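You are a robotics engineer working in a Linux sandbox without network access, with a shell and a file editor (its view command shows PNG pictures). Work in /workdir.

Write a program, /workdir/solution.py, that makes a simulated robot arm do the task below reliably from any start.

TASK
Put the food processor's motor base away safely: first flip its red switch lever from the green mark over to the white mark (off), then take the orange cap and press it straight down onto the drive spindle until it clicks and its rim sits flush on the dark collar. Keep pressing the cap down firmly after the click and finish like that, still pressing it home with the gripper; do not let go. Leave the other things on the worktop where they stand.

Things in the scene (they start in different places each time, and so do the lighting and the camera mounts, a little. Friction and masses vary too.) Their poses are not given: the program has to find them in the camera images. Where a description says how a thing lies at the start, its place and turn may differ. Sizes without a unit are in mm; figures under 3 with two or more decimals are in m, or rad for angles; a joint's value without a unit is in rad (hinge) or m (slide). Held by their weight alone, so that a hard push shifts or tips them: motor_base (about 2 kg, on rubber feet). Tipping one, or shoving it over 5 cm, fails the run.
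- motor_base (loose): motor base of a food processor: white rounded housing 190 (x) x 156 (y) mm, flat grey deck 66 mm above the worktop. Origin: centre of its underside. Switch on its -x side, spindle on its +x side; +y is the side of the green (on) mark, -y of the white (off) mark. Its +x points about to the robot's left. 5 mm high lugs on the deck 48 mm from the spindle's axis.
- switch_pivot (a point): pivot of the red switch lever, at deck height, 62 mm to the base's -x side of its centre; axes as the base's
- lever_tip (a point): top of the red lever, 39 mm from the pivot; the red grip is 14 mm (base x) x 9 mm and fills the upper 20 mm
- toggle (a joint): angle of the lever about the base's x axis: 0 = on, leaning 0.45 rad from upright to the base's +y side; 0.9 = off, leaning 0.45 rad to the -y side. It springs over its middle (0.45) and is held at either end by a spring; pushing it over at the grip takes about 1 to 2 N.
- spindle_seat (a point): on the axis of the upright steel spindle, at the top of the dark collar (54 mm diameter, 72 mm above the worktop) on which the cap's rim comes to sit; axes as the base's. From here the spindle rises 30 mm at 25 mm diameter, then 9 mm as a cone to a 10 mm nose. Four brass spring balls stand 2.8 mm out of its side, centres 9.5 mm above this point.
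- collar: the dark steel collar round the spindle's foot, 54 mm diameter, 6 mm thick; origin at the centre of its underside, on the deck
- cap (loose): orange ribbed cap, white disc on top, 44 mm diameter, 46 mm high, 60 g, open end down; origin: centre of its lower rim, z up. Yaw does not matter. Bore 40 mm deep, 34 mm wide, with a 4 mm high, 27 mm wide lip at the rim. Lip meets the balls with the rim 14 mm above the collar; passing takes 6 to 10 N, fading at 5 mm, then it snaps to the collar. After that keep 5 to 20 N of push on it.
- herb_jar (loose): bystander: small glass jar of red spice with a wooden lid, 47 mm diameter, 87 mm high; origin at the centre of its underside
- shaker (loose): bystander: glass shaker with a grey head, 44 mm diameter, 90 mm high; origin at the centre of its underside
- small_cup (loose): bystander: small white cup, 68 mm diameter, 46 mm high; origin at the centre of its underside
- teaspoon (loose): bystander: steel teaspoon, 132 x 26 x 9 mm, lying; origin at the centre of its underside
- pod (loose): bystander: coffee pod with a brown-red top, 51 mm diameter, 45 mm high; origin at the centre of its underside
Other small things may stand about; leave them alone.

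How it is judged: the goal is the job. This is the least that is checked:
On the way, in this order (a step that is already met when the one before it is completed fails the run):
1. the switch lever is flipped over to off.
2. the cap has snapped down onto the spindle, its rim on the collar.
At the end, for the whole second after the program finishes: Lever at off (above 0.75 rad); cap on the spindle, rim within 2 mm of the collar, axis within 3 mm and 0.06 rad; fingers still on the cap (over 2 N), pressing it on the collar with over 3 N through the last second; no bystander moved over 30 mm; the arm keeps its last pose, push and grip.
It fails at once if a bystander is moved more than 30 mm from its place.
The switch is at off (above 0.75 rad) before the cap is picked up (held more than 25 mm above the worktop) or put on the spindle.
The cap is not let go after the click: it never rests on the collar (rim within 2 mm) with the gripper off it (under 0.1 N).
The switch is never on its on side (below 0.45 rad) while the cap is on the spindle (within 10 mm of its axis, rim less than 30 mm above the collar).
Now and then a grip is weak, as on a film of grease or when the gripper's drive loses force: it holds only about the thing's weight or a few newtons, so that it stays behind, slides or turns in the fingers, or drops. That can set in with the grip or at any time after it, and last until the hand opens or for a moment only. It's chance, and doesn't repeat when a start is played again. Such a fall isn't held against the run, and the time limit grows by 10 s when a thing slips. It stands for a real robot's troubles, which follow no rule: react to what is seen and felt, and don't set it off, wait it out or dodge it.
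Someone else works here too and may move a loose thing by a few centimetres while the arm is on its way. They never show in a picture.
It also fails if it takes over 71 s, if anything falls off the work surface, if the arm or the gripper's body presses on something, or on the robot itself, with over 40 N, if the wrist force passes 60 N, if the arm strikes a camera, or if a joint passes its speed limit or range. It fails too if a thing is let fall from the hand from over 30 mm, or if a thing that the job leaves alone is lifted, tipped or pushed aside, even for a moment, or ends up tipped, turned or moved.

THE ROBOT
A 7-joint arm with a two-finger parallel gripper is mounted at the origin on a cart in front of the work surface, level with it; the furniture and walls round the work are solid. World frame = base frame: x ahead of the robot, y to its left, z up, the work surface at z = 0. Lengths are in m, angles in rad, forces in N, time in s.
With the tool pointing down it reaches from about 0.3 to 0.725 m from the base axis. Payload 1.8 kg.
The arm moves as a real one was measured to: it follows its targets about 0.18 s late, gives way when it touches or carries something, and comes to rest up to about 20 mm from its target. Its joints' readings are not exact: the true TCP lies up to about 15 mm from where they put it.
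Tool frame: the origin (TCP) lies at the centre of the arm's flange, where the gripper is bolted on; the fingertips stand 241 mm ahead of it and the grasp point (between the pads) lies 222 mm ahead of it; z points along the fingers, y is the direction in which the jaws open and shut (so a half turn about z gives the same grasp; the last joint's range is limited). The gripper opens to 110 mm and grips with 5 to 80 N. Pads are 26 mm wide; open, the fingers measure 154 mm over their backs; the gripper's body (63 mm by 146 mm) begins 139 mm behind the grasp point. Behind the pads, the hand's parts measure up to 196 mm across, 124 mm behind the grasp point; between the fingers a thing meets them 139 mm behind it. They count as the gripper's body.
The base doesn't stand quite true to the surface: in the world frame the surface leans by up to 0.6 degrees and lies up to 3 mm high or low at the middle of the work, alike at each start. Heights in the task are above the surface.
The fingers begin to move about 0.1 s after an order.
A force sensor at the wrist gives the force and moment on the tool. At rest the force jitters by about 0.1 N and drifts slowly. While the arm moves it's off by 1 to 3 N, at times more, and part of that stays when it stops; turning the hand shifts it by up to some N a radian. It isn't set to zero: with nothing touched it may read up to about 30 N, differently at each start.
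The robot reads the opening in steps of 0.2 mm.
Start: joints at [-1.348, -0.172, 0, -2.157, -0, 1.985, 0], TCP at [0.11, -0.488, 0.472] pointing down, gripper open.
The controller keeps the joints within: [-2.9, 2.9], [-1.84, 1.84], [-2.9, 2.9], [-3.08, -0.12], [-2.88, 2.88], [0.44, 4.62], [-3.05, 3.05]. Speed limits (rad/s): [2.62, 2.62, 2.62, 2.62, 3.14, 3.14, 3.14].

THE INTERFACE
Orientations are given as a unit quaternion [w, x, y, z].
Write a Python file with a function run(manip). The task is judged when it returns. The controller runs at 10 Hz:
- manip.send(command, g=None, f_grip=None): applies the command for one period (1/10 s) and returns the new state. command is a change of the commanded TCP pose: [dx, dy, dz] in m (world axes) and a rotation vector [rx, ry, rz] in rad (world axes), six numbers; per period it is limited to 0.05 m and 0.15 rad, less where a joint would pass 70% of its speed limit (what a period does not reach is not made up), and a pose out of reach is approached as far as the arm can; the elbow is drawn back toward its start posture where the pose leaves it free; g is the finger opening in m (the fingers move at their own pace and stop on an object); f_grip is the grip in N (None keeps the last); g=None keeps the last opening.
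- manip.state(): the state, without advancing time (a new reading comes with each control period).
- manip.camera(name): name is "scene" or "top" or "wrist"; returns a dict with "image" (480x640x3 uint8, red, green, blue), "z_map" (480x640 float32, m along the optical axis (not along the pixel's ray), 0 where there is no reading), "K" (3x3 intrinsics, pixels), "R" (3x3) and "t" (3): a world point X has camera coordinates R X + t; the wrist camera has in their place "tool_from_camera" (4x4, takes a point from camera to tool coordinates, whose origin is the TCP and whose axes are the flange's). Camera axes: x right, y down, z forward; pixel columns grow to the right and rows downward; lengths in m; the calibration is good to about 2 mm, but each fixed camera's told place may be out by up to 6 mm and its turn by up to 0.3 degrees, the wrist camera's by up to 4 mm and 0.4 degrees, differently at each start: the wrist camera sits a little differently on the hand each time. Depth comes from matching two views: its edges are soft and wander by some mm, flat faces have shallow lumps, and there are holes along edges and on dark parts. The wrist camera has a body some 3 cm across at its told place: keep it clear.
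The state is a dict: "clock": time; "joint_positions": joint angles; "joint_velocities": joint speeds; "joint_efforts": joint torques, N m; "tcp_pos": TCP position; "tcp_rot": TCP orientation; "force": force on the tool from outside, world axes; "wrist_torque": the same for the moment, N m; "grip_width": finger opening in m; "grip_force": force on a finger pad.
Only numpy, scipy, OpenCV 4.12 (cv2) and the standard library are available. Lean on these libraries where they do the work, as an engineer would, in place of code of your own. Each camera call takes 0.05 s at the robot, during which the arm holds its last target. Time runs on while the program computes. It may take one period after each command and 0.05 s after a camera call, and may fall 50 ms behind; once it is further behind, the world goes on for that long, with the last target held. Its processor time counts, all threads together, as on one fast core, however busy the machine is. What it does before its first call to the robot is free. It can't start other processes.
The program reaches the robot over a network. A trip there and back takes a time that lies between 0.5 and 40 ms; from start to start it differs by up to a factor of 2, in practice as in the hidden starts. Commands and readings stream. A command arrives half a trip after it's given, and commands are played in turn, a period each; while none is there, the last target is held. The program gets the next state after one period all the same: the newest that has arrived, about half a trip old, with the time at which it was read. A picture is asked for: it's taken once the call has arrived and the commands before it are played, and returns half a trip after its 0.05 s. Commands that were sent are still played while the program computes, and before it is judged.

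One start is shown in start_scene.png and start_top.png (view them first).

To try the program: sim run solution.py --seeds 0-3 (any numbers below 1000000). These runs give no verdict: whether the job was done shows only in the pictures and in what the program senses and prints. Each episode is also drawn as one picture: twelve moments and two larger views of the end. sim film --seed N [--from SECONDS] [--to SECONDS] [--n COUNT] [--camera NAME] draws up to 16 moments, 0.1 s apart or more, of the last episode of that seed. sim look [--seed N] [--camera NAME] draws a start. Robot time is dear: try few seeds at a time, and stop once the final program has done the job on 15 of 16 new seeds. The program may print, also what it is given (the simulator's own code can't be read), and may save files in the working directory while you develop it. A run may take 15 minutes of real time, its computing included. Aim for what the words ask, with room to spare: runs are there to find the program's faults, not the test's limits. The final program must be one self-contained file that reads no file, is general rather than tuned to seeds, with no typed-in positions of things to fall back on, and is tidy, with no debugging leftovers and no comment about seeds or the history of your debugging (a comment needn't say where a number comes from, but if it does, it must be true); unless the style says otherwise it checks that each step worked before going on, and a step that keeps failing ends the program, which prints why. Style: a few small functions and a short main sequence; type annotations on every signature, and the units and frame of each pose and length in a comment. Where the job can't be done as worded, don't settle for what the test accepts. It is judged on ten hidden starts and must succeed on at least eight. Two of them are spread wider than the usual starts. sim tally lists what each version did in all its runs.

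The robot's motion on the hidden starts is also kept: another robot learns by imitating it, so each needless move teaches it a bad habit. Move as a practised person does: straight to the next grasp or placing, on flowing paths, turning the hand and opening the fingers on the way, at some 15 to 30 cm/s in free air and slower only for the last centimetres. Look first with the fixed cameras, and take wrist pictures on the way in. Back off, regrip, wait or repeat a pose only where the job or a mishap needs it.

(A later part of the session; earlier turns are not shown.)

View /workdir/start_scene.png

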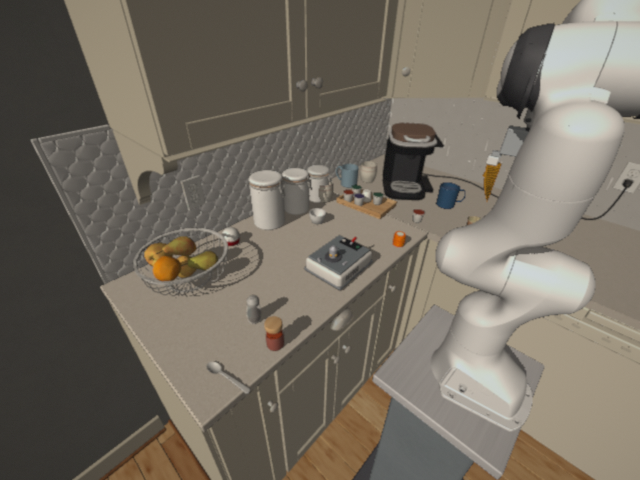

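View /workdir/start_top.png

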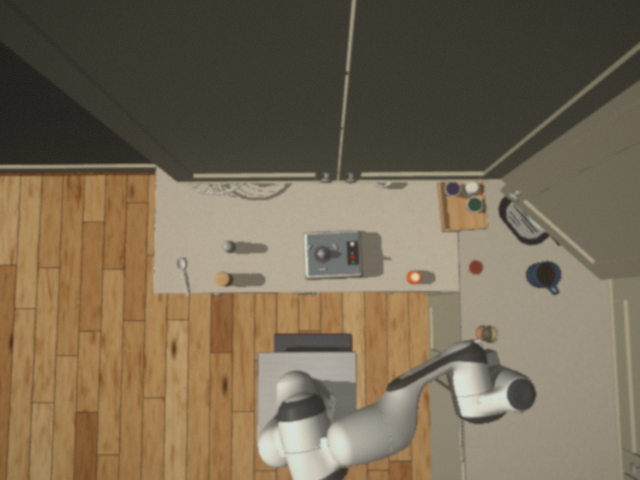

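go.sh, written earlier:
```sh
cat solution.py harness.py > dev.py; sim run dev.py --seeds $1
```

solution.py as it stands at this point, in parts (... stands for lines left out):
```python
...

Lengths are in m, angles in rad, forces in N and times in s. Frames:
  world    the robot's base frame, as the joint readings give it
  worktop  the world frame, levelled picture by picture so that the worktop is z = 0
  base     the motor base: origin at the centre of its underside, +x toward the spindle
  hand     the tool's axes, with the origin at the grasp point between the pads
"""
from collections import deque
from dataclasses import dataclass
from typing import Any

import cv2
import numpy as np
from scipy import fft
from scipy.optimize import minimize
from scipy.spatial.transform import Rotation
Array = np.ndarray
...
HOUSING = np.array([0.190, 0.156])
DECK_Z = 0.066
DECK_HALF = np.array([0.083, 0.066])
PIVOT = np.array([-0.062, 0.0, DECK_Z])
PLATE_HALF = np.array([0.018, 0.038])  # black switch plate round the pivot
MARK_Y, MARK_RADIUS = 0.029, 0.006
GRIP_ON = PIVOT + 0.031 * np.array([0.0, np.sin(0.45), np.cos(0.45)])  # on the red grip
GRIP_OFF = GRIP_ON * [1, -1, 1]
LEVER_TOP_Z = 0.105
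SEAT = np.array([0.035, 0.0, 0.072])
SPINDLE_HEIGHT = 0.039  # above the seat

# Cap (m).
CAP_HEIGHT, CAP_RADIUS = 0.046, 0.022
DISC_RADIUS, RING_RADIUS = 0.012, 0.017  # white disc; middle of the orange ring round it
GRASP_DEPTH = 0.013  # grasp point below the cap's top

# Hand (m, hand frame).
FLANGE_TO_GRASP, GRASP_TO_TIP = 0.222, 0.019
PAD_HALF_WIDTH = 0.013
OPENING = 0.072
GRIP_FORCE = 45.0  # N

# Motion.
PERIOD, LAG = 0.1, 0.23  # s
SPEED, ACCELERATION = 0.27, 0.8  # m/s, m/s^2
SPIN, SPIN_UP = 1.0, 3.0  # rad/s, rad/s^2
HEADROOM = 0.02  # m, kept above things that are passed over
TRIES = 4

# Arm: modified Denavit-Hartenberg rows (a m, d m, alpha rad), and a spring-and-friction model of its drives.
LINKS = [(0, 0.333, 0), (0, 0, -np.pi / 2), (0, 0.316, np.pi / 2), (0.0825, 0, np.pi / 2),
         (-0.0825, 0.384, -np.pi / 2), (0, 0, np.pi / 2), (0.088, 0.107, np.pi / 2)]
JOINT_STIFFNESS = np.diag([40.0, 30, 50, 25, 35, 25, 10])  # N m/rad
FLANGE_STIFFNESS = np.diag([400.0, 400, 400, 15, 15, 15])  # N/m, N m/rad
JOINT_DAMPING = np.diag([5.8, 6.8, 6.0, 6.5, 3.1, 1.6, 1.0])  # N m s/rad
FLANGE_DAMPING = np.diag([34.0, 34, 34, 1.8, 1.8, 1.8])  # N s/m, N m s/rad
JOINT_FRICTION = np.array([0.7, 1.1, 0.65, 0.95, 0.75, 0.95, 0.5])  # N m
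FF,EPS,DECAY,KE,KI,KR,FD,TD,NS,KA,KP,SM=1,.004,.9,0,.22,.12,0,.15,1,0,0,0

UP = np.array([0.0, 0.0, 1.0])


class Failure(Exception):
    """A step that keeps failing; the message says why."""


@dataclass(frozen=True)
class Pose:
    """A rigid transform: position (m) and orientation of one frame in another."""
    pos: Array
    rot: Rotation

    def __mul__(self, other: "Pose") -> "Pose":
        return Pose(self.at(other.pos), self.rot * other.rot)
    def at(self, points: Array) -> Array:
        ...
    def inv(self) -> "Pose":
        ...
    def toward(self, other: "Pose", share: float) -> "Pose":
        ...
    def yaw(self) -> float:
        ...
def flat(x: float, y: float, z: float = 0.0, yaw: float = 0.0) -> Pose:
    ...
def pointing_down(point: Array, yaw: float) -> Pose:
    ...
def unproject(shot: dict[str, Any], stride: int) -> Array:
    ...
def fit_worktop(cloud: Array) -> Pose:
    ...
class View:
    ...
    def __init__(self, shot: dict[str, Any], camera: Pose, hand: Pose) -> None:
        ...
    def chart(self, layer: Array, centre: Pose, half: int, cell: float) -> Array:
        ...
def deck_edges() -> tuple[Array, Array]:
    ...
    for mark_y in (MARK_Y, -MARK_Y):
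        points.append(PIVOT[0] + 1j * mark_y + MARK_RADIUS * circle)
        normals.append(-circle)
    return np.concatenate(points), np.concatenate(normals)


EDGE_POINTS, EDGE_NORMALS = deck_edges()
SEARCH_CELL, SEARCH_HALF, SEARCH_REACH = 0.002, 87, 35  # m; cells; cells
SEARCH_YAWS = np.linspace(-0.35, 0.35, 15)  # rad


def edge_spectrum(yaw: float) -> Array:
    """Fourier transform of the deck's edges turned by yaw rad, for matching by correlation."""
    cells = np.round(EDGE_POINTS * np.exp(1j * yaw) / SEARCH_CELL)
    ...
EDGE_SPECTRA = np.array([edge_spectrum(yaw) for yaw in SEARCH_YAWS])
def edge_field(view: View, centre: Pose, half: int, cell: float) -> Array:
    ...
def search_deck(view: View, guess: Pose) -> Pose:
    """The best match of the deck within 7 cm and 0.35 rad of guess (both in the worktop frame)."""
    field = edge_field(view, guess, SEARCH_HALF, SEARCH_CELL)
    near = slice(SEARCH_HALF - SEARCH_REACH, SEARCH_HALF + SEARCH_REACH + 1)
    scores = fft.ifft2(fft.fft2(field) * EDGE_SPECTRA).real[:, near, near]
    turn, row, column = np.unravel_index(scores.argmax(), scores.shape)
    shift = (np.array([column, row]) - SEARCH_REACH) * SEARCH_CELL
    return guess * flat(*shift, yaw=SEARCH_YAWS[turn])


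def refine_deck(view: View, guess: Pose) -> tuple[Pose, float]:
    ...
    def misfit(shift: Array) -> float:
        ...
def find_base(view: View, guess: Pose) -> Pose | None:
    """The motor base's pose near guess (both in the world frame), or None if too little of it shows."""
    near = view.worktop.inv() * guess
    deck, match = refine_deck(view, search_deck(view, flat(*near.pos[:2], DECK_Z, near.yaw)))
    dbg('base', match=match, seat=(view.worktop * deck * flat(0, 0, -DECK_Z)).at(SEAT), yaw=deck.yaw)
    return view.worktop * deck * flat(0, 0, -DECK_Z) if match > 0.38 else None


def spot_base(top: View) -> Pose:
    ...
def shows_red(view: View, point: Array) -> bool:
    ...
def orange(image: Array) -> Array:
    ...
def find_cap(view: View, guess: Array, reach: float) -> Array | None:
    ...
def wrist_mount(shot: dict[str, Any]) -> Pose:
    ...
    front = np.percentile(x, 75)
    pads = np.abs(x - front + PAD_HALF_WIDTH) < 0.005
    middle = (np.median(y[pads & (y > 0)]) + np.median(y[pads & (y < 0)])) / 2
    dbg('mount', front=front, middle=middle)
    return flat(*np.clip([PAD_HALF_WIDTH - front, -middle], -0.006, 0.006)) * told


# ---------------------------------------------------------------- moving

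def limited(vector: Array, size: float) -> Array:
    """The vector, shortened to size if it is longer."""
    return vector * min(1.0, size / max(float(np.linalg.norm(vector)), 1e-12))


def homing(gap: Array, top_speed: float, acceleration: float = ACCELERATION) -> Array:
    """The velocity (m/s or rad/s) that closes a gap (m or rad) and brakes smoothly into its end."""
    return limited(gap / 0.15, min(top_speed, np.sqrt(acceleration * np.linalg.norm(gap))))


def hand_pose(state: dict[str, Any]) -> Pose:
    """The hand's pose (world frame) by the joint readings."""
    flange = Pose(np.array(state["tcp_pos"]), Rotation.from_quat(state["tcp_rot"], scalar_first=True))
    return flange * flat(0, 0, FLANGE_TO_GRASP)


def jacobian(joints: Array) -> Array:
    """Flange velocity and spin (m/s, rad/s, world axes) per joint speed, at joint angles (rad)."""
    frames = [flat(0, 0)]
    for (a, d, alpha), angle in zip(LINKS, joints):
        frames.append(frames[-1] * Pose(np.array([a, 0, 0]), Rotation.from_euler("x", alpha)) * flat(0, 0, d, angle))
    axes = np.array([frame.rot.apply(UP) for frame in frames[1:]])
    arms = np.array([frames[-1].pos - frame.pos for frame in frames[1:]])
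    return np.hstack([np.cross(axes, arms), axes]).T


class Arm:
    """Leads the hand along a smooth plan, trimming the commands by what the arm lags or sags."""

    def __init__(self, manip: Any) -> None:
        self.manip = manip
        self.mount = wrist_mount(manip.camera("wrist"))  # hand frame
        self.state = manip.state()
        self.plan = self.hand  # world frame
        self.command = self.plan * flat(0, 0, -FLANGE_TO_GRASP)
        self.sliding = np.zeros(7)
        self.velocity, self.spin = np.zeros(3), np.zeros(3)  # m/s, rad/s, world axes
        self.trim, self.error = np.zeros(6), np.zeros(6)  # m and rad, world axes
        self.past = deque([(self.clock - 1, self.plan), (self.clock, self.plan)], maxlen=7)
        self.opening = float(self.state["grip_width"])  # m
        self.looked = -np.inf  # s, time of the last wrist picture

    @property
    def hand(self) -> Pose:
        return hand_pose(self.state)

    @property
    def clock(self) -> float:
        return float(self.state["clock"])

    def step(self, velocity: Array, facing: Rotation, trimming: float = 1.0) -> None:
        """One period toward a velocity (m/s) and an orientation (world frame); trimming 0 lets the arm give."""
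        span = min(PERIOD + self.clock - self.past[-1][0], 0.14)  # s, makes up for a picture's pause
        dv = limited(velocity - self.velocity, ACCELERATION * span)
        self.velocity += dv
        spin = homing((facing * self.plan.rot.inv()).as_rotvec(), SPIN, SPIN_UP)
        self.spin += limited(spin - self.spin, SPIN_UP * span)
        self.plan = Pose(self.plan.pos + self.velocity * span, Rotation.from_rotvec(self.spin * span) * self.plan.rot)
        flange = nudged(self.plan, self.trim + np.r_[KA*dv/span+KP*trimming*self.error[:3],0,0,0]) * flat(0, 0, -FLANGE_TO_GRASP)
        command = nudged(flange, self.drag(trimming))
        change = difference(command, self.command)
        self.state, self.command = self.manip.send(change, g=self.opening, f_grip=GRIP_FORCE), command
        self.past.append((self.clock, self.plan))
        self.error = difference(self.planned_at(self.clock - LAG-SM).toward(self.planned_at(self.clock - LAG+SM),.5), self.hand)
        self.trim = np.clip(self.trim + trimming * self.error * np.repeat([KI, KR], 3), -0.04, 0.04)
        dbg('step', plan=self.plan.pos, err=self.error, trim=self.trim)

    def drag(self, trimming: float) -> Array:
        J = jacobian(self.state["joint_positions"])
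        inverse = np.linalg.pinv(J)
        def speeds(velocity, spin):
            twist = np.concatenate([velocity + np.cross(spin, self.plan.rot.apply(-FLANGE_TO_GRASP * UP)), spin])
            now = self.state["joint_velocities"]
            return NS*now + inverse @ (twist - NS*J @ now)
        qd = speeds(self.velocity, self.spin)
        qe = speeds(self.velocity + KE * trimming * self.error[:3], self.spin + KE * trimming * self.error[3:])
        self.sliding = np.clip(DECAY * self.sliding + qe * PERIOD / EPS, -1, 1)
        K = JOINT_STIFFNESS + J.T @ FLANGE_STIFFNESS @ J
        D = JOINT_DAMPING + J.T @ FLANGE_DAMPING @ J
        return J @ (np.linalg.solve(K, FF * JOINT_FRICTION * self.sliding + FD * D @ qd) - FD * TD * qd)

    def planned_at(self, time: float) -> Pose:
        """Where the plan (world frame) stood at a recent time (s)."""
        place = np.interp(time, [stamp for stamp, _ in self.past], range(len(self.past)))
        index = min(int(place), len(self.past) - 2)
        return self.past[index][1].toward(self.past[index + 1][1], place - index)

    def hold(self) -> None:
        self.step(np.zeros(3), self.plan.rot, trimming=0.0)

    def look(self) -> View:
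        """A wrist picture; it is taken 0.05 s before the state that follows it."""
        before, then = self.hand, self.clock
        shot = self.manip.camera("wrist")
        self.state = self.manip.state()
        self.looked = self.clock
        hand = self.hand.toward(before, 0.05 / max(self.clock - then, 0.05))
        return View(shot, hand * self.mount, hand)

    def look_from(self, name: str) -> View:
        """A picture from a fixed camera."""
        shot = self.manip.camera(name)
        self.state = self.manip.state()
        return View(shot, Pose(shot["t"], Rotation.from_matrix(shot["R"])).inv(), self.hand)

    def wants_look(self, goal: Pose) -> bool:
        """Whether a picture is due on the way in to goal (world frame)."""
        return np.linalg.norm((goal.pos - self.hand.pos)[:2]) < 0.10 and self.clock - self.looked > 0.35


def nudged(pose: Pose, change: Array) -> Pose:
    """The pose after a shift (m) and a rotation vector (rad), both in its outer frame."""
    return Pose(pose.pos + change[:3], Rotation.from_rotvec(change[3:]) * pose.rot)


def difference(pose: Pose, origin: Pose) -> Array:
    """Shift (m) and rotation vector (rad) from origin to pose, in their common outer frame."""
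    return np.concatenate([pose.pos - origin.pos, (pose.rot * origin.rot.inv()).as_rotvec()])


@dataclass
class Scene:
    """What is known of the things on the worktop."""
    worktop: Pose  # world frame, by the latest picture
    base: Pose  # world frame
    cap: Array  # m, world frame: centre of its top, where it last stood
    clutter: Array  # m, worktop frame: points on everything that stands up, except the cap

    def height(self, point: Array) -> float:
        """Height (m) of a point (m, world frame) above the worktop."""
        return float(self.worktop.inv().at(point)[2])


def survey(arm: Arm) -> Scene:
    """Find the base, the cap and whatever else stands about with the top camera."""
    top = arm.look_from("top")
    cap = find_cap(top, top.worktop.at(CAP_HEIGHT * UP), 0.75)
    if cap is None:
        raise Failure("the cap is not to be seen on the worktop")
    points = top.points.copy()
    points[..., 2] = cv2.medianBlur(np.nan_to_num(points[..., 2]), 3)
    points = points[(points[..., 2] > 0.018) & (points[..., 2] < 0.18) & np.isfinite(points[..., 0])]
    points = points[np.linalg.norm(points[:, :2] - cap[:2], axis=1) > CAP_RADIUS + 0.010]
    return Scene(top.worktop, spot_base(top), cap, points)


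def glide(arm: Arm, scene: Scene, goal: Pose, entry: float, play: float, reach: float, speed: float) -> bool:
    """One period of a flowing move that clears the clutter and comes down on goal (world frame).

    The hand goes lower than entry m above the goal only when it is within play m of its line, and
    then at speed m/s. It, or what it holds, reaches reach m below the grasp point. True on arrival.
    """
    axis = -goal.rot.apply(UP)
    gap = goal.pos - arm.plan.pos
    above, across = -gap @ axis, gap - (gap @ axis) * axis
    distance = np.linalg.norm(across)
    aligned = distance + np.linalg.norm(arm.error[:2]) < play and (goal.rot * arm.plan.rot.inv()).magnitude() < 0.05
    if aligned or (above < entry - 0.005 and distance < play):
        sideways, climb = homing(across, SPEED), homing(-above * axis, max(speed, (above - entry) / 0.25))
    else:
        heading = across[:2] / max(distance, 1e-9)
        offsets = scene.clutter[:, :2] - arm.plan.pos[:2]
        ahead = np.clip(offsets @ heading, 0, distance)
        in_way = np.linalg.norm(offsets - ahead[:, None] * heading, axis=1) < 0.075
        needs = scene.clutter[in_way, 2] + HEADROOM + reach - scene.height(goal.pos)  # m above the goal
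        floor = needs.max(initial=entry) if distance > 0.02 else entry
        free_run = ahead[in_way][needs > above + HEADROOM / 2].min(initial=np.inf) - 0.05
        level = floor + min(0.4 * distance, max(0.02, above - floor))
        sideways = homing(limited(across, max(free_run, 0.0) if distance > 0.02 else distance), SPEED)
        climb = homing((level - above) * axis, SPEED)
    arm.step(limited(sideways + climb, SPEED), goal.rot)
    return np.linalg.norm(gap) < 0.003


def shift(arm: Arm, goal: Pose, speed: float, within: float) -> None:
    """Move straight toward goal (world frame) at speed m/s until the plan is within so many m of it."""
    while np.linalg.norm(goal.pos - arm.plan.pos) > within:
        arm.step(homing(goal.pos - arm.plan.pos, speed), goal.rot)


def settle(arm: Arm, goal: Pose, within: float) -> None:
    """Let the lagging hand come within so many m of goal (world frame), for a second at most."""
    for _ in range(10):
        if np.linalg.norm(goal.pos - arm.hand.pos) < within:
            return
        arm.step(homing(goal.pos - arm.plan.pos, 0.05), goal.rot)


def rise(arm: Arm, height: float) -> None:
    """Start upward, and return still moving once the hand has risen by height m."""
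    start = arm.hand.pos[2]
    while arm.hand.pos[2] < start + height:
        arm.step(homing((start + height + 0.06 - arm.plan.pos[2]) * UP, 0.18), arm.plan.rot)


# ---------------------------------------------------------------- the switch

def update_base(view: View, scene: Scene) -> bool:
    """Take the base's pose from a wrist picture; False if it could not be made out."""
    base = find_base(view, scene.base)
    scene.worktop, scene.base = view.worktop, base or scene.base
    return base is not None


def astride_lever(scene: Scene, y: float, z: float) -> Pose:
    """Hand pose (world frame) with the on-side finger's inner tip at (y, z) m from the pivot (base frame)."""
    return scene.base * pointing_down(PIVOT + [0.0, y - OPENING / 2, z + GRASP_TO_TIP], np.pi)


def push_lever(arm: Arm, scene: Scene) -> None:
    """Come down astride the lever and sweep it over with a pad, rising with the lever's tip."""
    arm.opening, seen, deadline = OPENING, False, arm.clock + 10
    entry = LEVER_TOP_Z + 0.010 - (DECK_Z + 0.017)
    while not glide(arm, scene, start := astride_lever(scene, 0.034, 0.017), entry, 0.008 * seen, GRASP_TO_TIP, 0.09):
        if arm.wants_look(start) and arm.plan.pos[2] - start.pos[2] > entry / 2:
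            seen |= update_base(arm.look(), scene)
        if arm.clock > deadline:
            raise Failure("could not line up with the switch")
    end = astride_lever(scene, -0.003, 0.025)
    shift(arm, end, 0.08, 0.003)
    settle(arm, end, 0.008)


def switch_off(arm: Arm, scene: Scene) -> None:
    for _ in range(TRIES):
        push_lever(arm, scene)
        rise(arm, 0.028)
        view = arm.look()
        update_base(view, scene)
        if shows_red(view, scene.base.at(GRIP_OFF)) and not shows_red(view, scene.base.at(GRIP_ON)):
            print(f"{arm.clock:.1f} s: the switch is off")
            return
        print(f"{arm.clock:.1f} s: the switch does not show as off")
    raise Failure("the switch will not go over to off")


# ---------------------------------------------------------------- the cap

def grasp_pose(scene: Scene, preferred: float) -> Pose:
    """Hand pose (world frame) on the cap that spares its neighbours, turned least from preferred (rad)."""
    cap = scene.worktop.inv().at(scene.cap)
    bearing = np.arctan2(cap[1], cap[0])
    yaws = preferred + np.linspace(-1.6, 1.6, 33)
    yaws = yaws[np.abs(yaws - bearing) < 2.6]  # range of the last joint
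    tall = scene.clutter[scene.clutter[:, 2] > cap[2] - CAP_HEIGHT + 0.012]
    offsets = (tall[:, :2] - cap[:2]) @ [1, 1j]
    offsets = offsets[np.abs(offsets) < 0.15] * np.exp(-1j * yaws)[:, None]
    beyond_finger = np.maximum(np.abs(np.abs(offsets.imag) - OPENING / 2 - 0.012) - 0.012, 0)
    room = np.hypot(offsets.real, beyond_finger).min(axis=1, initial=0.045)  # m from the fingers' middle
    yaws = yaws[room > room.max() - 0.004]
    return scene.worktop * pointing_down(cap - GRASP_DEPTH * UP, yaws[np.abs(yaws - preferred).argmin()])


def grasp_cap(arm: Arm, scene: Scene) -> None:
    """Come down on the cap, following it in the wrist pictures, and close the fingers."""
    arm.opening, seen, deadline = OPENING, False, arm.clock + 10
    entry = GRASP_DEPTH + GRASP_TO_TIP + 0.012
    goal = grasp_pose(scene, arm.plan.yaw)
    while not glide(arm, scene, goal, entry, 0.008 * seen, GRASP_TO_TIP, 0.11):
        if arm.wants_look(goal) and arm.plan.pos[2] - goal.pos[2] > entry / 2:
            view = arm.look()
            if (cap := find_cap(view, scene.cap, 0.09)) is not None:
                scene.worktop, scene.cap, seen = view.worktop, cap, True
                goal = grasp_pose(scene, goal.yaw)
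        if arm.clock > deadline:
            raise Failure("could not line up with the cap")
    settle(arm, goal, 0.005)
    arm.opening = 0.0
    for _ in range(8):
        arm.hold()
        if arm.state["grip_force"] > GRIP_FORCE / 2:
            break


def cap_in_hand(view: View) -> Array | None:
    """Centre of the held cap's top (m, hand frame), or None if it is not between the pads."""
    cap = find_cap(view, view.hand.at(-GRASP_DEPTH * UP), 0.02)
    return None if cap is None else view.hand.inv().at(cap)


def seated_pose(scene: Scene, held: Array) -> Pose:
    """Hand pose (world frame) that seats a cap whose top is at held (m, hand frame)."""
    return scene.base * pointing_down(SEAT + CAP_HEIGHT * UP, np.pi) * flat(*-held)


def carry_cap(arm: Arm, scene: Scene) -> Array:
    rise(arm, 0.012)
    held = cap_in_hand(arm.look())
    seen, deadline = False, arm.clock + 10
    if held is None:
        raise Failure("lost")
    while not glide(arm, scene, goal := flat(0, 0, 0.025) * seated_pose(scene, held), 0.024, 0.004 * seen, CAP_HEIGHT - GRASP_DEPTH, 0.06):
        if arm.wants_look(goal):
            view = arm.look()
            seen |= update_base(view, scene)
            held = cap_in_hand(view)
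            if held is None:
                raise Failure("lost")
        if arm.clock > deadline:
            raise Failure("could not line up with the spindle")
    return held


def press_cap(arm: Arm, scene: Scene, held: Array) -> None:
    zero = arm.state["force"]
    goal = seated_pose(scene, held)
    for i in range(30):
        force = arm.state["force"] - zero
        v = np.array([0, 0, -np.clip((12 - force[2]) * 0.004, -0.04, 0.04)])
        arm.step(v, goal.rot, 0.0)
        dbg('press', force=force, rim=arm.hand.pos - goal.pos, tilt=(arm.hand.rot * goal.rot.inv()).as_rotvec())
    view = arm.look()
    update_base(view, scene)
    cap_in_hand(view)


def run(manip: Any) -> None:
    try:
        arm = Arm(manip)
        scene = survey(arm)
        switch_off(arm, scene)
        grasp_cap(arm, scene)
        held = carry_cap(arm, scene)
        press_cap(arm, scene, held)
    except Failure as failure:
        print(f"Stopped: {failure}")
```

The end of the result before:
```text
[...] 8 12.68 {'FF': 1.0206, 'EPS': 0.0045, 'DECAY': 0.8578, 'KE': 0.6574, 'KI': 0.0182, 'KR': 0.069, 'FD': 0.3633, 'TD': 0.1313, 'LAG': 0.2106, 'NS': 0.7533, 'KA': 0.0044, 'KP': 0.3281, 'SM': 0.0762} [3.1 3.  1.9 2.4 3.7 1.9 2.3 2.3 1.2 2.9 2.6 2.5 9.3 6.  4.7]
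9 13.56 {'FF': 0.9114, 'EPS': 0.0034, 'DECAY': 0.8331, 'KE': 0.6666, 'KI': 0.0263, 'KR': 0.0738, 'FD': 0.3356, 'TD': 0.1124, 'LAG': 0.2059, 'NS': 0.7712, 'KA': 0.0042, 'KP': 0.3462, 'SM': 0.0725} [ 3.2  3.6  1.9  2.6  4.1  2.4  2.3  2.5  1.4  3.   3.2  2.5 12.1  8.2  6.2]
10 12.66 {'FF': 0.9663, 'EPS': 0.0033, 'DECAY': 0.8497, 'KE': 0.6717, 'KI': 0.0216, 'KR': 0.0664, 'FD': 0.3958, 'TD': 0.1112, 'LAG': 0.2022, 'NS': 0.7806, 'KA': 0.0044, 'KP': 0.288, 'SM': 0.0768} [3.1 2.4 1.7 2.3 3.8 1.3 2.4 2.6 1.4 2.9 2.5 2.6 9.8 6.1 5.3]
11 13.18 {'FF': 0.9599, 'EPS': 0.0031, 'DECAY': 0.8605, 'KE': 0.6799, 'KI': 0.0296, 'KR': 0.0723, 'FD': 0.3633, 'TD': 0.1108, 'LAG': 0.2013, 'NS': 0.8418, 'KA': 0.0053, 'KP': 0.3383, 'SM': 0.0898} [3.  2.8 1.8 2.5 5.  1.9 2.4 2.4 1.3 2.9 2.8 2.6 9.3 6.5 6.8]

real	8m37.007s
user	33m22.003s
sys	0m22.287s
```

```bash
cd /workdir; export OMP_NUM_THREADS=1 OPENBLAS_NUM_THREADS=1; python3 bed.py '[dict(FF=1,EPS=.0035,DECAY=.87,KE=.65,KI=.04,KR=.06,FD=0,TD=.11,LAG=.21,NS=1,KA=0,KP=.3,SM=0)|d for d in [{},dict(SM=.08),dict(NS=.75),dict(NS=0),dict(FD=.4),dict(KA=.005),dict(LAG=.2),dict(LAG=.22),dict(KI=.08),dict(KP=0),dict(FD=.4,SM=.08,NS=.8,KA=.005,LAG=.205),dict(FD=.4,SM=.08,NS=.8,KA=.005,LAG=.205,KI=.07)]]' | sed "s/'//g"
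```

```text
{FF: 1, EPS: 0.0035, DECAY: 0.87, KE: 0.65, KI: 0.04, KR: 0.06, FD: 0, TD: 0.11, LAG: 0.21, NS: 1, KA: 0, KP: 0.3, SM: 0} 
  mean [ 3.2  3.1  2.3  2.5  4.7  2.7  2.5  3.5  1.7  3.9  3.4  2.8 11.8  6.5  4.9] 
  max  [ 3.6  4.5  3.6  3.  12.1  4.7  3.2  5.7  3.3  5.3  4.3  3.7 20.7 10.2  7.1]
{FF: 1, EPS: 0.0035, DECAY: 0.87, KE: 0.65, KI: 0.04, KR: 0.06, FD: 0, TD: 0.11, LAG: 0.21, NS: 1, KA: 0, KP: 0.3, SM: 0.08} 
  mean [ 3.2  3.1  2.3  2.5  4.6  2.8  2.6  3.5  1.7  3.8  3.5  3.1 11.8  6.5  4. ] 
  max  [ 3.6  4.9  3.7  3.  12.5  4.8  3.3  5.5  3.3  5.2  4.4  3.8 20.8 10.2  6.3]
{FF: 1, EPS: 0.0035, DECAY: 0.87, KE: 0.65, KI: 0.04, KR: 0.06, FD: 0, TD: 0.11, LAG: 0.21, NS: 0.75, KA: 0, KP: 0.3, SM: 0} 
  mean [ 3.2  3.1  2.2  2.5  4.7  2.5  2.5  3.7  1.9  3.9  3.4  2.8 11.8  6.5  4.9] 
  max  [ 3.6  4.6  3.8  3.  12.1  4.1  3.2  5.5  3.5  5.3  4.2  3.5 20.3 10.1  7.1]
{FF: 1, EPS: 0.0035, DECAY: 0.87, KE: 0.65, KI: 0.04, KR: 0.06, FD: 0, TD: 0.11, LAG: 0.21, NS: 0, KA: 0, KP: 0.3, SM: 0} 
  mean [ 3.2  3.   2.1  2.5  5.   2.8  2.6  4.1  1.8  3.9  3.4  2.9 11.7  6.5  5.2] 
  max  [ 3.6  4.4  4.2  3.1 11.9  4.3  3.2  6.4  3.6  5.4  4.1  3.5 20.2 10.   8. ]
{FF: 1, EPS: 0.0035, DECAY: 0.87, KE: 0.65, KI: 0.04, KR: 0.06, FD: 0.4, TD: 0.11, LAG: 0.21, NS: 1, KA: 0, KP: 0.3, SM: 0} 
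  mean [3.2 2.9 2.2 2.4 4.6 2.7 2.5 3.3 1.9 3.  2.9 2.7 9.6 5.4 4.8] 
  max  [ 3.6  4.9  3.9  3.   9.9  4.4  3.1  5.2  3.2  4.2  3.5  3.  12.9  7.9  6.9]
{FF: 1, EPS: 0.0035, DECAY: 0.87, KE: 0.65, KI: 0.04, KR: 0.06, FD: 0, TD: 0.11, LAG: 0.21, NS: 1, KA: 0.005, KP: 0.3, SM: 0} 
  mean [ 3.3  2.9  1.8  2.5  3.7  2.1  2.5  2.8  1.6  3.9  3.2  2.  11.3  6.3  4.8] 
  max  [ 3.6  4.8  4.8  3.  10.   4.5  3.4  5.4  3.6  5.2  4.1  3.  18.6  9.8  7.4]
{FF: 1, EPS: 0.0035, DECAY: 0.87, KE: 0.65, KI: 0.04, KR: 0.06, FD: 0, TD: 0.11, LAG: 0.2, NS: 1, KA: 0, KP: 0.3, SM: 0} 
  mean [ 3.2  3.2  2.2  2.5  4.7  2.5  2.5  3.5  1.7  3.8  3.4  3.2 11.8  6.5  6.2] 
  max  [ 3.6  5.4  4.   3.  11.9  4.7  3.1  5.7  3.3  5.3  4.2  3.8 19.2 10.2  9.6]
{FF: 1, EPS: 0.0035, DECAY: 0.87, KE: 0.65, KI: 0.04, KR: 0.06, FD: 0, TD: 0.11, LAG: 0.22, NS: 1, KA: 0, KP: 0.3, SM: 0} 
  mean [ 3.2  3.4  2.7  2.5  4.9  2.9  2.6  3.5  1.8  4.   3.7  2.5 11.7  6.5  5.9] 
  max  [ 3.6  5.2  3.9  3.  13.7  4.5  3.3  5.1  3.7  5.4  4.4  3.2 19.7 10.2  8.5]
{FF: 1, EPS: 0.0035, DECAY: 0.87, KE: 0.65, KI: 0.08, KR: 0.06, FD: 0, TD: 0.11, LAG: 0.21, NS: 1, KA: 0, KP: 0.3, SM: 0} 
  mean [ 3.2  3.2  2.2  2.5  5.1  3.1  2.6  4.1  2.1  3.9  3.5  3.  11.8  6.5  4.9] 
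  max  [ 3.6  4.4  3.5  3.  13.6  4.8  3.3  6.9  4.5  5.3  4.5  4.  20.9 10.2  7.2]
{FF: 1, EPS: 0.0035, DECAY: 0.87, KE: 0.65, KI: 0.04, KR: 0.06, FD: 0, TD: 0.11, LAG: 0.21, NS: 1, KA: 0, KP: 0, SM: 0} 
  mean [ 3.2  3.7  2.1  2.5  4.6  2.8  2.7  3.8  2.   4.6  3.7  2.8 11.2  6.4  4.9] 
  max  [ 3.6  6.7  3.6  3.  10.4  4.6  3.6  6.7  5.   6.3  4.6  3.1 18.5 10.   7. ]
{FF: 1, EPS: 0.0035, DECAY: 0.87, KE: 0.65, KI: 0.04, KR: 0.06, FD: 0.4, TD: 0.11, LAG: 0.205, NS: 0.8, KA: 0.005, KP: 0.3, SM: 0.08} 
  mean [3.2 2.6 1.5 2.5 2.9 1.8 2.5 2.6 1.6 2.8 2.5 2.2 9.5 5.3 4.1] 
  max  [ 3.6  4.   3.9  3.   6.1  2.9  3.3  5.3  2.8  4.   3.3  2.5 13.1  8.   7.6]
{FF: 1, EPS: 0.0035, DECAY: 0.87, KE: 0.65, KI: 0.07, KR: 0.06, FD: 0.4, TD: 0.11, LAG: 0.205, NS: 0.8, KA: 0.005, KP: 0.3, SM: 0.08} 
  mean [ 3.1  2.7  1.6  2.6  4.4  2.3  2.6  3.9  2.1  3.7  3.8  3.8 15.3  8.2  6.4] 
  max  [  3.6   4.5   3.6   4.7  26.9   6.7   3.3  17.9   3.9  16.   22.4  26.1 105.7  53.8  41.2]
```

```bash
cd /workdir; python3 - <<'E'
s=open('solution.py').read()
head=s[:s.index('# ---------------------------------------------------------------- moving')]
a=head.index('# Cap (m).');b=head.index('@dataclass(frozen=True)')
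head=head[:a]+'''# Cap (m).
CAP_HEIGHT, CAP_RADIUS = 0.046, 0.022
DISC_RADIUS, RING_RADIUS = 0.012, 0.017  # white disc; middle of the orange ring round it
GRASP_DEPTH = 0.011  # grasp point below the cap's top

# Hand (m, hand frame).
FLANGE_TO_GRASP, GRASP_TO_TIP = 0.222, 0.019
PAD_HALF_WIDTH = 0.013
OPENING = 0.072
GRIP_FORCE, PRESS_FORCE = 45.0, 12.0  # N

# Arm: modified Denavit-Hartenberg rows (a m, d m, alpha rad); springs and friction of its drives.
LINKS = [(0, 0.333, 0), (0, 0, -np.pi / 2), (0, 0.316, np.pi / 2), (0.0825, 0, np.pi / 2),
         (-0.0825, 0.384, -np.pi / 2), (0, 0, np.pi / 2), (0.088, 0.107, np.pi / 2)]
JOINT_STIFFNESS = np.diag([40.0, 30, 50, 25, 35, 25, 10])  # N m/rad
FLANGE_STIFFNESS = np.diag([400.0, 400, 400, 15, 15, 15])  # N/m, N m/rad
JOINT_FRICTION = np.array([0.7, 1.1, 0.65, 0.95, 0.75, 0.95, 0.5])  # N m

# Motion.
PERIOD, LAG = 0.1, 0.21  # s
SPEED, ACCELERATION = 0.27, 0.8  # m/s, m/s^2
SPIN, SPIN_UP = 1.0, 3.0  # rad/s, rad/s^2
HEADROOM = 0.02  # m, kept above things that are passed over
TRIES = 5

UP = np.array([0.0, 0.0, 1.0])


class Failure(Exception):
    """The job cannot be finished; the message says why."""


class Mishap(Exception):
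    """A step went wrong and is worth another try; the message says how."""


'''+head[b:]
head=head.replace("from collections import deque\n","from collections import deque\nfrom collections.abc import Callable\n")
head=head.replace("0.002, 87, 35","0.002, 97, 44").replace("within 7 cm","within 9 cm").replace("match > 0.38","match > 0.33")
tail='''# ---------------------------------------------------------------- moving

def limited(vector: Array, size: float) -> Array:
    """The vector, shortened to size if it is longer."""
    return vector * min(1.0, size / max(float(np.linalg.norm(vector)), 1e-12))


def homing(gap: Array, top_speed: float, acceleration: float = ACCELERATION) -> Array:
    """The velocity (m/s or rad/s) that closes a gap (m or rad) and brakes smoothly into its end."""
    return limited(gap / 0.15, min(top_speed, np.sqrt(acceleration * np.linalg.norm(gap))))


def difference(pose: Pose, origin: Pose) -> Array:
    """Shift (m) and rotation vector (rad) from origin to pose, in their common outer frame."""
    return np.concatenate([pose.pos - origin.pos, (pose.rot * origin.rot.inv()).as_rotvec()])


def nudged(pose: Pose, change: Array) -> Pose:
    """The pose after a shift (m) and a rotation vector (rad), both in its outer frame."""
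    return Pose(pose.pos + change[:3], Rotation.from_rotvec(change[3:]) * pose.rot)


def jacobian(joints: Array) -> Array:
    """Flange velocity and spin (m/s, rad/s, world axes) per joint speed, at joint angles (rad)."""
    frames = [flat(0, 0)]
    for (a, d, alpha), angle in zip(LINKS, joints):
        link = Pose(np.array([a, 0, 0]), Rotation.from_euler("x", alpha))
        frames.append(frames[-1] * link * flat(0, 0, d, angle))
    axes = np.array([frame.rot.apply(UP) for frame in frames[1:]])
    levers = np.array([frames[-1].pos - frame.pos for frame in frames[1:]])
    return np.hstack([np.cross(axes, levers), axes]).T


class Arm:
    """Leads the hand along a smooth plan, making up for the arm's friction and sag."""

    def __init__(self, manip: Any) -> None:
        self.manip = manip
        self.mount = wrist_mount(manip.camera("wrist"))  # hand frame
        self.state = manip.state()
        self.plan = self.hand  # world frame
        self.command = self.hand * flat(0, 0, -FLANGE_TO_GRASP)  # the flange's, world frame
        self.past = deque([(self.clock - 1, self.plan), (self.clock, self.plan)], maxlen=6)
        self.velocity, self.spin = np.zeros(3), np.zeros(3)  # m/s, rad/s, world axes
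        self.error, self.trim = np.zeros(6), np.zeros(6)  # m and rad, world axes
        self.sliding = np.zeros(7)  # -1 to 1: the way each joint's friction is being overcome
        self.push = np.zeros(3)  # N, world axes: force for the hand to exert
        self.tare = np.array(self.state["force"])  # N, world axes: the reading with nothing touched
        self.opening = OPENING  # m

    @property
    def hand(self) -> Pose:
        """The hand's pose (world frame) by the joint readings."""
        rot = Rotation.from_quat(self.state["tcp_rot"], scalar_first=True)
        return Pose(np.array(self.state["tcp_pos"]), rot) * flat(0, 0, FLANGE_TO_GRASP)

    @property
    def clock(self) -> float:
        return float(self.state["clock"])

    @property
    def force(self) -> Array:
        """Contact force on the hand (N, world axes)."""
        return self.state["force"] - self.tare

    @property
    def has_cap(self) -> bool:
        """Whether the closing fingers are stopped at about the cap's width."""
        return self.opening == 0 and abs(self.state["grip_width"] - 2 * CAP_RADIUS) < 0.008

    @property
    def grips_firmly(self) -> bool:
        return self.has_cap and self.state["grip_force"] > GRIP_FORCE / 3

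    def step(self, velocity: Array, facing: Rotation, touching: bool = False) -> None:
        """One period toward a velocity (m/s) and an orientation (world frame).

        While touching, the hand is left to give way instead of being brought back to the plan.
        """
        span = min(PERIOD + self.clock - self.past[-1][0], 0.14)  # s, makes up for a picture's pause
        speed_up = limited(velocity - self.velocity, ACCELERATION * span)
        self.velocity += speed_up
        spin = homing((facing * self.plan.rot.inv()).as_rotvec(), SPIN, SPIN_UP)
        self.spin += limited(spin - self.spin, SPIN_UP * span)
        twist = np.concatenate([self.velocity, self.spin])
        self.plan = nudged(self.plan, twist * span)
        error = np.zeros(6) if touching else self.error
        self.trim = np.clip(self.trim + 0.05 * error, -0.04, 0.04)
        lead = np.pad(0.3 * error[:3] + 0.05 * speed_up, (0, 3))
        flange = nudged(self.plan, self.trim + lead) * flat(0, 0, -FLANGE_TO_GRASP)
        command = nudged(flange, self.deflection(twist + 0.65 * error))
        self.state = self.manip.send(difference(command, self.command), g=self.opening, f_grip=GRIP_FORCE)
        self.command = command
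        self.past.append((self.clock, self.plan))
        self.error = difference(self.planned_at(self.clock - LAG), self.hand)
        if not touching:
            self.tare += limited(0.25 * self.force, 0.4)
        dbg('step', plan=self.plan.pos, err=self.error, trim=self.trim)

    def deflection(self, twist: Array) -> Array:
        """How far (m and rad, world axes) the flange's target must lead to exert self.push and
        to overcome the joints' friction against a motion of the hand (m/s and rad/s, world axes)."""
        J, speeds = jacobian(self.state["joint_positions"]), self.state["joint_velocities"]
        lever = self.plan.rot.apply(FLANGE_TO_GRASP * UP)
        flange_twist = twist - np.pad(np.cross(twist[3:], lever), (0, 3))
        speeds = speeds + np.linalg.pinv(J) @ (flange_twist - J @ speeds)
        self.sliding = np.clip(0.87 * self.sliding + speeds / 0.035, -1, 1)
        torque = JOINT_FRICTION * self.sliding + J.T @ np.concatenate([self.push, np.cross(lever, self.push)])
        return J @ np.linalg.solve(JOINT_STIFFNESS + J.T @ FLANGE_STIFFNESS @ J, torque)

    def planned_at(self, time: float) -> Pose:
        """Where the plan (world frame) stood at a recent time (s)."""
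        place = np.interp(time, [stamp for stamp, _ in self.past], range(len(self.past)))
        index = min(int(place), len(self.past) - 2)
        return self.past[index][1].toward(self.past[index + 1][1], place - index)

    def look(self, name: str = "wrist") -> View:
        """A picture from a camera; it is taken 0.05 s before the state that follows it."""
        before, then = self.hand, self.clock
        shot = self.manip.camera(name)
        self.state = self.manip.state()
        hand = self.hand.toward(before, 0.05 / max(self.clock - then, 0.05))
        if name == "wrist":
            return View(shot, hand * self.mount, hand)
        return View(shot, Pose(shot["t"], Rotation.from_matrix(shot["R"])).inv(), hand)


@dataclass
class Scene:
    """What is known of the things on the worktop."""
    worktop: Pose  # world frame, by the latest picture
    base: Pose  # world frame
    cap: Array  # m, world frame: centre of its top, where it last stood
    clutter: Array  # m, worktop frame: points on all that stands up, except the base and the cap

    def obstacles(self) -> Array:
        """Points (m, worktop frame) on the clutter and on the base."""
        return np.vstack([self.clutter, (self.worktop.inv() * self.base).at(BASE_OUTLINE)])

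    def height(self, point: Array) -> float:
        """Height (m) of a point (m, world frame) above the worktop."""
        return float(self.worktop.inv().at(point)[2])

    def off_seat(self, cap: Array) -> Array:
        """How far (m, base axes) the rim is from the seat, for a cap whose top is at cap (m, world frame)."""
        return self.base.inv().at(cap) - SEAT - CAP_HEIGHT * UP

    def on_spindle(self, cap: Array) -> bool:
        """Whether a cap whose top is at cap (m, world frame) is over the spindle's shank."""
        off = self.off_seat(cap)
        return np.linalg.norm(off[:2]) < 0.008 and off[2] < 0.022

    def update_base(self, view: View) -> bool:
        """Take the base's pose from a wrist picture; False if it could not be made out."""
        base = find_base(view, self.base)
        if base is not None:
            self.worktop, self.base = view.worktop, base
        return base is not None


@dataclass(frozen=True)
class Funnel:
    """How the hand comes down on a goal."""
    entry: float  # m above the goal, below which the hand must be in line with it
    play: float  # m, how far off that line it may be
    speed: float  # m/s below the entry
    reach: float = GRASP_TO_TIP  # m that the hand, or what it holds, reaches below the grasp point


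def survey(arm: Arm) -> Scene:
    """Find the base, the cap and whatever else stands about with the top camera."""
    top = arm.look("top")
    base, cap = spot_base(top), find_cap(top, top.worktop.at(CAP_HEIGHT * UP), 0.75)
    if cap is None:
        raise Failure("the cap is not to be seen on the worktop")
    heights = cv2.medianBlur(np.nan_to_num(top.points[..., 2]), 3)
    points = top.points[(heights > 0.018) & (heights < 0.18) & (np.abs(top.points[..., 2] - heights) < 0.02)]
    on_cap = np.linalg.norm(points[:, :2] - cap[:2], axis=1) < CAP_RADIUS + 0.010
    on_base = np.all(np.abs(base.inv().at(points)[:, :2]) < HOUSING / 2 + 0.010, axis=1)
    return Scene(top.worktop, base, cap, points[~on_cap & ~on_base])


def glide(arm: Arm, scene: Scene, goal: Pose, funnel: Funnel, may_enter: bool = True) -> bool:
    """One period of a flowing move over the obstacles and down on goal (world frame); True on arrival."""
    axis, gap = -goal.rot.apply(UP), goal.pos - arm.plan.pos
    above = -gap @ axis
    across = gap + above * axis
    distance = np.linalg.norm(across)
    in_line = distance < funnel.play and (goal.rot * arm.plan.rot.inv()).magnitude() < 0.1
    on_track = distance + np.linalg.norm(arm.error[:2]) < funnel.play or above < funnel.entry - 0.005
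    if may_enter and in_line and on_track:
        velocity = homing(across, SPEED) + homing(-above * axis, max(funnel.speed, (above - funnel.entry) / 0.2))
    else:
        obstacles, heading = scene.obstacles(), across[:2] / max(distance, 1e-9)
        offsets = obstacles[:, :2] - arm.plan.pos[:2]
        ahead = np.clip(offsets @ heading, 0, distance)
        in_way = (np.linalg.norm(offsets - ahead[:, None] * heading, axis=1) < 0.075) & (distance > 0.02)
        needs = obstacles[in_way, 2] + HEADROOM + funnel.reach - scene.height(goal.pos)  # m above the goal
        ahead, needs = np.append(ahead[in_way], distance), np.append(needs, funnel.entry)
        free_run = max(ahead[needs > above + HEADROOM / 2].min(initial=np.inf) - 0.05, 0.0)
        level = needs.max() + min(0.4 * distance, max(0.015, above - needs.max()))
        velocity = homing(limited(across, free_run), SPEED) + homing((level - above) * axis, SPEED)
    arm.step(limited(velocity, SPEED), goal.rot)
    return may_enter and np.linalg.norm(goal.pos - arm.plan.pos) < 0.003


def approach(arm: Arm, scene: Scene, goal: Pose, funnel: Funnel, aim: Callable[[View], Pose | None]) -> Pose:
    """Glide to goal, aiming anew from wrist pictures on the way in; returns the last goal (world frame)."""
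    seen, next_look, deadline = False, arm.clock, arm.clock + 7
    while True:
        offset = arm.hand.pos - goal.pos
        if arm.clock >= next_look and np.linalg.norm(offset[:2]) < 0.12 and (offset[2] > funnel.entry or not seen):
            update = aim(arm.look())
            seen, goal, next_look = update is not None, update or goal, arm.clock + 0.35
        if glide(arm, scene, goal, funnel, may_enter=seen):
            return goal
        if np.linalg.norm(arm.force) > 12:
            raise Mishap("the hand met something on its way")
        if arm.opening == 0 and not arm.has_cap:
            raise Mishap("the cap dropped out of the fingers")
        if arm.clock > deadline:
            raise Mishap("the hand could not line up")


def settle(arm: Arm, goal: Pose, speed: float, within: float) -> None:
    """Move straight at speed m/s until the hand is within so many m of goal (world frame), for 1.2 s at most."""
    for _ in range(12):
        if np.linalg.norm(goal.pos - arm.hand.pos) < within:
            return
        arm.step(homing(goal.pos - arm.plan.pos, speed), goal.rot)


def rise(arm: Arm, height: float) -> None:
    """Start upward, and return still moving once the hand has risen by height m, after 1.5 s at most."""
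    target = arm.hand.pos[2] + height
    for _ in range(15):
        if arm.hand.pos[2] > target:
            return
        arm.step(homing((target + 0.05 - arm.plan.pos[2]) * UP, 0.12), arm.plan.rot)


def work_fingers(arm: Arm, opening: float, touching: bool = False) -> None:
    """Hold still while the fingers go to an opening (m), or close on the cap if it is 0."""
    arm.opening = opening
    for _ in range(5):
        arm.step(np.zeros(3), arm.plan.rot, touching)
        if arm.grips_firmly or abs(arm.state["grip_width"] - opening) < 0.005:
            return


def persist(arm: Arm, job: str, attempt: Callable[[], None], recover: Callable[[], None]) -> None:
    """Make an attempt, recovering from each mishap, until it works or has failed too often."""
    for _ in range(TRIES):
        try:
            attempt()
            print(f"{arm.clock:.1f} s: {job}: done")
            return
        except Mishap as mishap:
            print(f"{arm.clock:.1f} s: {job}: {mishap}")
            recover()
    raise Failure(f"{job} failed {TRIES} times")


# ---------------------------------------------------------------- the switch

def astride_lever(scene: Scene, y: float, z: float) -> Pose:
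    """Hand pose (world frame) with the on-side finger's inner tip at (y, z) m from the pivot (base frame)."""
    return scene.base * pointing_down(PIVOT + [0.0, y - OPENING / 2, z + GRASP_TO_TIP], np.pi)


def flip_switch(arm: Arm, scene: Scene) -> None:
    """Come down astride the lever, sweep it over with a pad that rises with its tip, and check it."""
    start, end = (0.034, 0.017), (-0.003, 0.025)  # m, see astride_lever
    funnel = Funnel(entry=LEVER_TOP_Z + 0.012 - DECK_Z - start[1], play=0.008, speed=0.10)
    approach(arm, scene, astride_lever(scene, *start), funnel,
             lambda view: astride_lever(scene, *start) if scene.update_base(view) else None)
    settle(arm, astride_lever(scene, *end), 0.08, 0.011)
    rise(arm, 0.006)
    view = arm.look()
    scene.update_base(view)
    if shows_red(view, scene.base.at(GRIP_ON)) or not shows_red(view, scene.base.at(GRIP_OFF)):
        raise Mishap("the lever does not show at the white mark")


# ---------------------------------------------------------------- the cap

def locate_cap(arm: Arm, scene: Scene) -> None:
    """Find the cap again with any camera, standing on the worktop, the deck or the spindle."""
    for name in ("wrist", "top", "scene"):
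        view = arm.look(name)
        for level in (0.0, DECK_Z + 0.010):
            cap = find_cap(view, view.worktop.at(np.append(arm.hand.pos[:2], level + CAP_HEIGHT)), 0.3)
            if cap is not None:
                scene.cap = cap
                return
    raise Failure("the cap is not to be seen standing anywhere")


def grasp_pose(scene: Scene, preferred: float) -> Pose:
    """Hand pose (world frame) on the cap that spares its neighbours, turned least from preferred (rad)."""
    cap, obstacles = scene.worktop.inv().at(scene.cap), scene.obstacles()
    yaws = preferred + np.linspace(-1.6, 1.6, 33)
    yaws = yaws[np.abs(yaws - np.arctan2(cap[1], cap[0])) < 2.6]  # range of the last joint
    tall = obstacles[obstacles[:, 2] > cap[2] - GRASP_DEPTH - GRASP_TO_TIP - 0.004]
    offsets = (tall[:, :2] - cap[:2]) @ [1, 1j]
    offsets = offsets[np.abs(offsets) < 0.15] * np.exp(-1j * yaws)[:, None]
    beyond_finger = np.maximum(np.abs(np.abs(offsets.imag) - OPENING / 2 - 0.012) - 0.012, 0)
    room = np.hypot(offsets.real, beyond_finger).min(axis=1, initial=0.045)  # m from the fingers' middle
    yaws = yaws[room > room.max() - 0.004]
    return scene.worktop * pointing_down(cap - GRASP_DEPTH * UP, yaws[np.abs(yaws - preferred).argmin()])


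def grasp_cap(arm: Arm, scene: Scene) -> Array:
    """Come down on the cap and close the fingers; returns the centre of its top (m, hand frame)."""
    goal = grasp_pose(scene, arm.plan.yaw)

    def aim(view: View) -> Pose | None:
        nonlocal goal
        cap = find_cap(view, scene.cap, 0.09)
        if cap is not None:
            scene.worktop, scene.cap = view.worktop, cap
            goal = grasp_pose(scene, goal.yaw)
            return goal
        if np.linalg.norm((goal.pos - view.hand.pos)[:2]) < 0.015:
            raise Mishap("the cap is not where it stood")
        return None

    approach(arm, scene, goal, Funnel(entry=GRASP_DEPTH + GRASP_TO_TIP + 0.012, play=0.008, speed=0.12), aim)
    settle(arm, goal, 0.05, 0.008)
    work_fingers(arm, 0.0)
    if not arm.grips_firmly:
        raise Mishap("the fingers got no firm hold of the cap")
    return arm.hand.inv().at(scene.cap) * [1, 0, 1]


def cap_in_hand(view: View) -> Array | None:
    """Centre of the cap's top (m, hand frame), or None if it is not between the fingers."""
    cap = find_cap(view, view.hand.at(-GRASP_DEPTH * UP), 0.02)
    return None if cap is None else view.hand.inv().at(cap)


def lift_cap(arm: Arm, held: Array) -> Array:
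    """Start lifting and check that the cap comes along; held and the result: its top (m, hand frame)."""
    rise(arm, 0.008)
    now = cap_in_hand(arm.look())
    if now is None or not arm.grips_firmly or abs(now[2] - held[2]) > 0.005:
        raise Mishap("the cap did not come up with the fingers")
    return now


def seated_pose(scene: Scene, held: Array, yaw: float) -> Pose:
    """Hand pose (world frame) at yaw (rad, base frame) that seats a cap whose top is at held (m, hand frame)."""
    return scene.base * pointing_down(SEAT + CAP_HEIGHT * UP, yaw) * flat(*-held)


def carry_cap(arm: Arm, scene: Scene, held: Array) -> Array:
    """Bring the cap down to the spindle's nose; held and the result: its top (m, hand frame)."""
    yaw = np.clip((scene.base.inv() * arm.plan).yaw % (2 * np.pi), np.pi - 0.6, np.pi + 0.6)  # switch plate in view
    lifted = held

    def at_nose() -> Pose:
        return seated_pose(scene, held, yaw) * flat(0, 0, 0.006 - SPINDLE_HEIGHT)

    def aim(view: View) -> Pose | None:
        nonlocal held
        held = cap_in_hand(view)
        if held is None or np.linalg.norm((held - lifted)[:2]) > 0.004:
            raise Mishap("the cap turned in the fingers")
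        return at_nose() if scene.update_base(view) else None

    funnel = Funnel(entry=0.018, play=0.004, speed=0.06, reach=CAP_HEIGHT - GRASP_DEPTH)
    approach(arm, scene, at_nose(), funnel, aim)
    return held


def bear_down(arm: Arm, goal: Pose) -> None:
    """Press on along the hand's axis to goal (world frame), yielding sideways, until the push is steady
    or the cap slides in the fingers."""
    axis, give, push, steady = goal.rot.apply(UP), np.zeros(3), 0.0, 0
    for _ in range(35):
        load = -arm.force @ axis  # N
        side = arm.force + load * axis
        rim = (goal.pos - arm.hand.pos) @ axis  # m above the seat
        steady = steady + 1 if rim < 0.003 and abs(load - PRESS_FORCE) < 2 else 0
        dbg('press', force=arm.force, rim=arm.hand.pos - goal.pos, tilt=(arm.hand.rot * goal.rot.inv()).as_rotvec(), push=push)
        if steady >= 3 or rim < -0.004 or (rim < 0.018 and not arm.grips_firmly):
            return
        if rim < 0.020:
            push = np.clip(push + np.clip(0.3 * (PRESS_FORCE - load), -2, 1.5), 0, PRESS_FORCE + 5)
        give += 0.0003 * (side - limited(side, 1.5))
        gap = goal.pos + give - arm.plan.pos
        descent = np.clip(0.008 * (PRESS_FORCE + 5 - load), 0, 0.05)  # m/s
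        arm.push = push * axis
        arm.step(homing(gap - (gap @ axis) * axis, 0.03) + homing((gap @ axis) * axis, descent), goal.rot, touching=True)


def renew_grip(arm: Arm, goal: Pose) -> None:
    """Grip the seated cap afresh at goal (world frame), one finger leaning on it all the while."""
    arm.plan, lean = arm.hand, goal.rot.apply([0.0, 1.0, 0.0])
    openings = 2 * CAP_RADIUS + np.array([0, 0, 1, 3, 5, 7, 9, 9, 9, 7, 5, 3, 1, -1]) / 1000  # m
    arm.push = 5.0 * lean
    for _ in range(3):
        arm.step(np.zeros(3), goal.rot, touching=True)
    for arm.opening in openings:
        target = goal.pos + (arm.opening / 2 - CAP_RADIUS) * lean
        arm.step(homing(target - arm.plan.pos, 0.03), goal.rot, touching=True)
    work_fingers(arm, 0.0, touching=True)


def press_cap(arm: Arm, scene: Scene, held: Array) -> None:
    """Press the cap, whose top is at held (m, hand frame), home, and check that it is seated and borne on."""
    yaw = (scene.base.inv() * arm.plan).yaw
    for _ in range(TRIES):
        bear_down(arm, seated_pose(scene, held, yaw))
        view = arm.look()
        scene.update_base(view)
        now = cap_in_hand(view)
        if now is None or np.linalg.norm(scene.off_seat(view.hand.at(now))) > 0.004:
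            raise Mishap("the cap did not go home")
        dbg('seated', off=scene.off_seat(view.hand.at(now)), force=arm.force)
        if arm.grips_firmly and held[2] - now[2] < 0.003 and abs(arm.force[2] - PRESS_FORCE) < 4:
            return
        print(f"{arm.clock:.1f} s: the cap is home, but the fingers slide on it")
        renew_grip(arm, seated_pose(scene, held, yaw))
    raise Failure("the cap is home, but the fingers cannot keep it pressed")


def fit_cap(arm: Arm, scene: Scene) -> None:
    held = grasp_cap(arm, scene)
    if not scene.on_spindle(scene.cap):
        held = carry_cap(arm, scene, lift_cap(arm, held))
    press_cap(arm, scene, held)


def release_cap(arm: Arm, scene: Scene) -> None:
    """After a mishap: put the cap back if it hangs in the fingers, open them and find it again."""
    if arm.push.any():
        arm.plan, arm.push, arm.velocity = arm.hand, np.zeros(3), np.zeros(3)
    if arm.has_cap:
        view = arm.look()
        held = cap_in_hand(view)
        top = view.hand.at(-GRASP_DEPTH * UP if held is None else held)
        if np.linalg.norm(top - scene.cap) > 0.008 and not scene.on_spindle(top):
            goal = Pose(scene.cap + view.hand.pos - top, arm.plan.rot)
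            funnel = Funnel(entry=0.03, play=0.015, speed=0.06, reach=CAP_HEIGHT)
            for _ in range(50):
                if glide(arm, scene, goal, funnel) or not arm.has_cap:
                    break
            settle(arm, goal, 0.03, 0.004 if arm.has_cap else np.inf)
    elif arm.force[2] > 5:
        rise(arm, 0.02)
    work_fingers(arm, OPENING)
    locate_cap(arm, scene)


def run(manip: Any) -> None:
    try:
        arm = Arm(manip)
        scene = survey(arm)
        persist(arm, "switching off", lambda: flip_switch(arm, scene), lambda: rise(arm, 0.02))
        persist(arm, "fitting the cap", lambda: fit_cap(arm, scene), lambda: release_cap(arm, scene))
    except Failure as failure:
        print(f"Stopped: {failure}")
'''
head=head.replace("SPINDLE_HEIGHT = 0.039  # above the seat\n","""SPINDLE_HEIGHT = 0.039  # above the seat
BASE_OUTLINE = np.array([[x, y, DECK_Z] for x in np.linspace(-0.5, 0.5, 11) * HOUSING[0]
                         for y in np.linspace(-0.5, 0.5, 9) * HOUSING[1]]
                        + [SEAT + [0, 0, SPINDLE_HEIGHT], [PIVOT[0], -0.017, LEVER_TOP_Z]])
""")
open('solution.py','w').write(head+tail)
E
sed -i 's/(1 if k in(.force.,.score.) else 1e3)/(1 if k in("force","score") else 1e3)/' show.py; sed -i "s/(1 if k in(\"force\",\"score\") else 1e3)/(1 if k in('force','score') else 1e3)/" show.py; sh go.sh 3-5
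```

```text
seed 3: ran (12.55 s, 0.38 s of it while the program computed)
  peaks (forces smoothed over 0.04 s; joint_speed as a share of its limit): {'wrist_N': 17.39, 'joint_speed': 0.24}; upsets: ['cap was moved 25 mm at 1.8 s']
  printed:
    4.5 s: switching off: done
    11.2 s: fitting the cap: done
    log 4e5d889c
seed 4: ran (13.84 s, 0.13 s of it while the program computed)
  peaks (forces smoothed over 0.04 s; joint_speed as a share of its limit): {'wrist_N': 16.8, 'joint_speed': 0.44}
  printed:
    4.2 s: switching off: done
    12.5 s: fitting the cap: done
    log 68b5758b
seed 5: ran (13.86 s, 0.17 s of it while the program computed)
  peaks (forces smoothed over 0.04 s; joint_speed as a share of its limit): {'wrist_N': 17.22, 'joint_speed': 0.39}
  printed:
    4.3 s: switching off: done
    12.5 s: fitting the cap: done
    log 77cdca06
seed 3 drawn, picture: /workdir/pics/film_15_3.png
seed 4 drawn, picture: /workdir/pics/film_15_4.png
seed 5 drawn, picture: /workdir/pics/film_15_5.png
3 run
```

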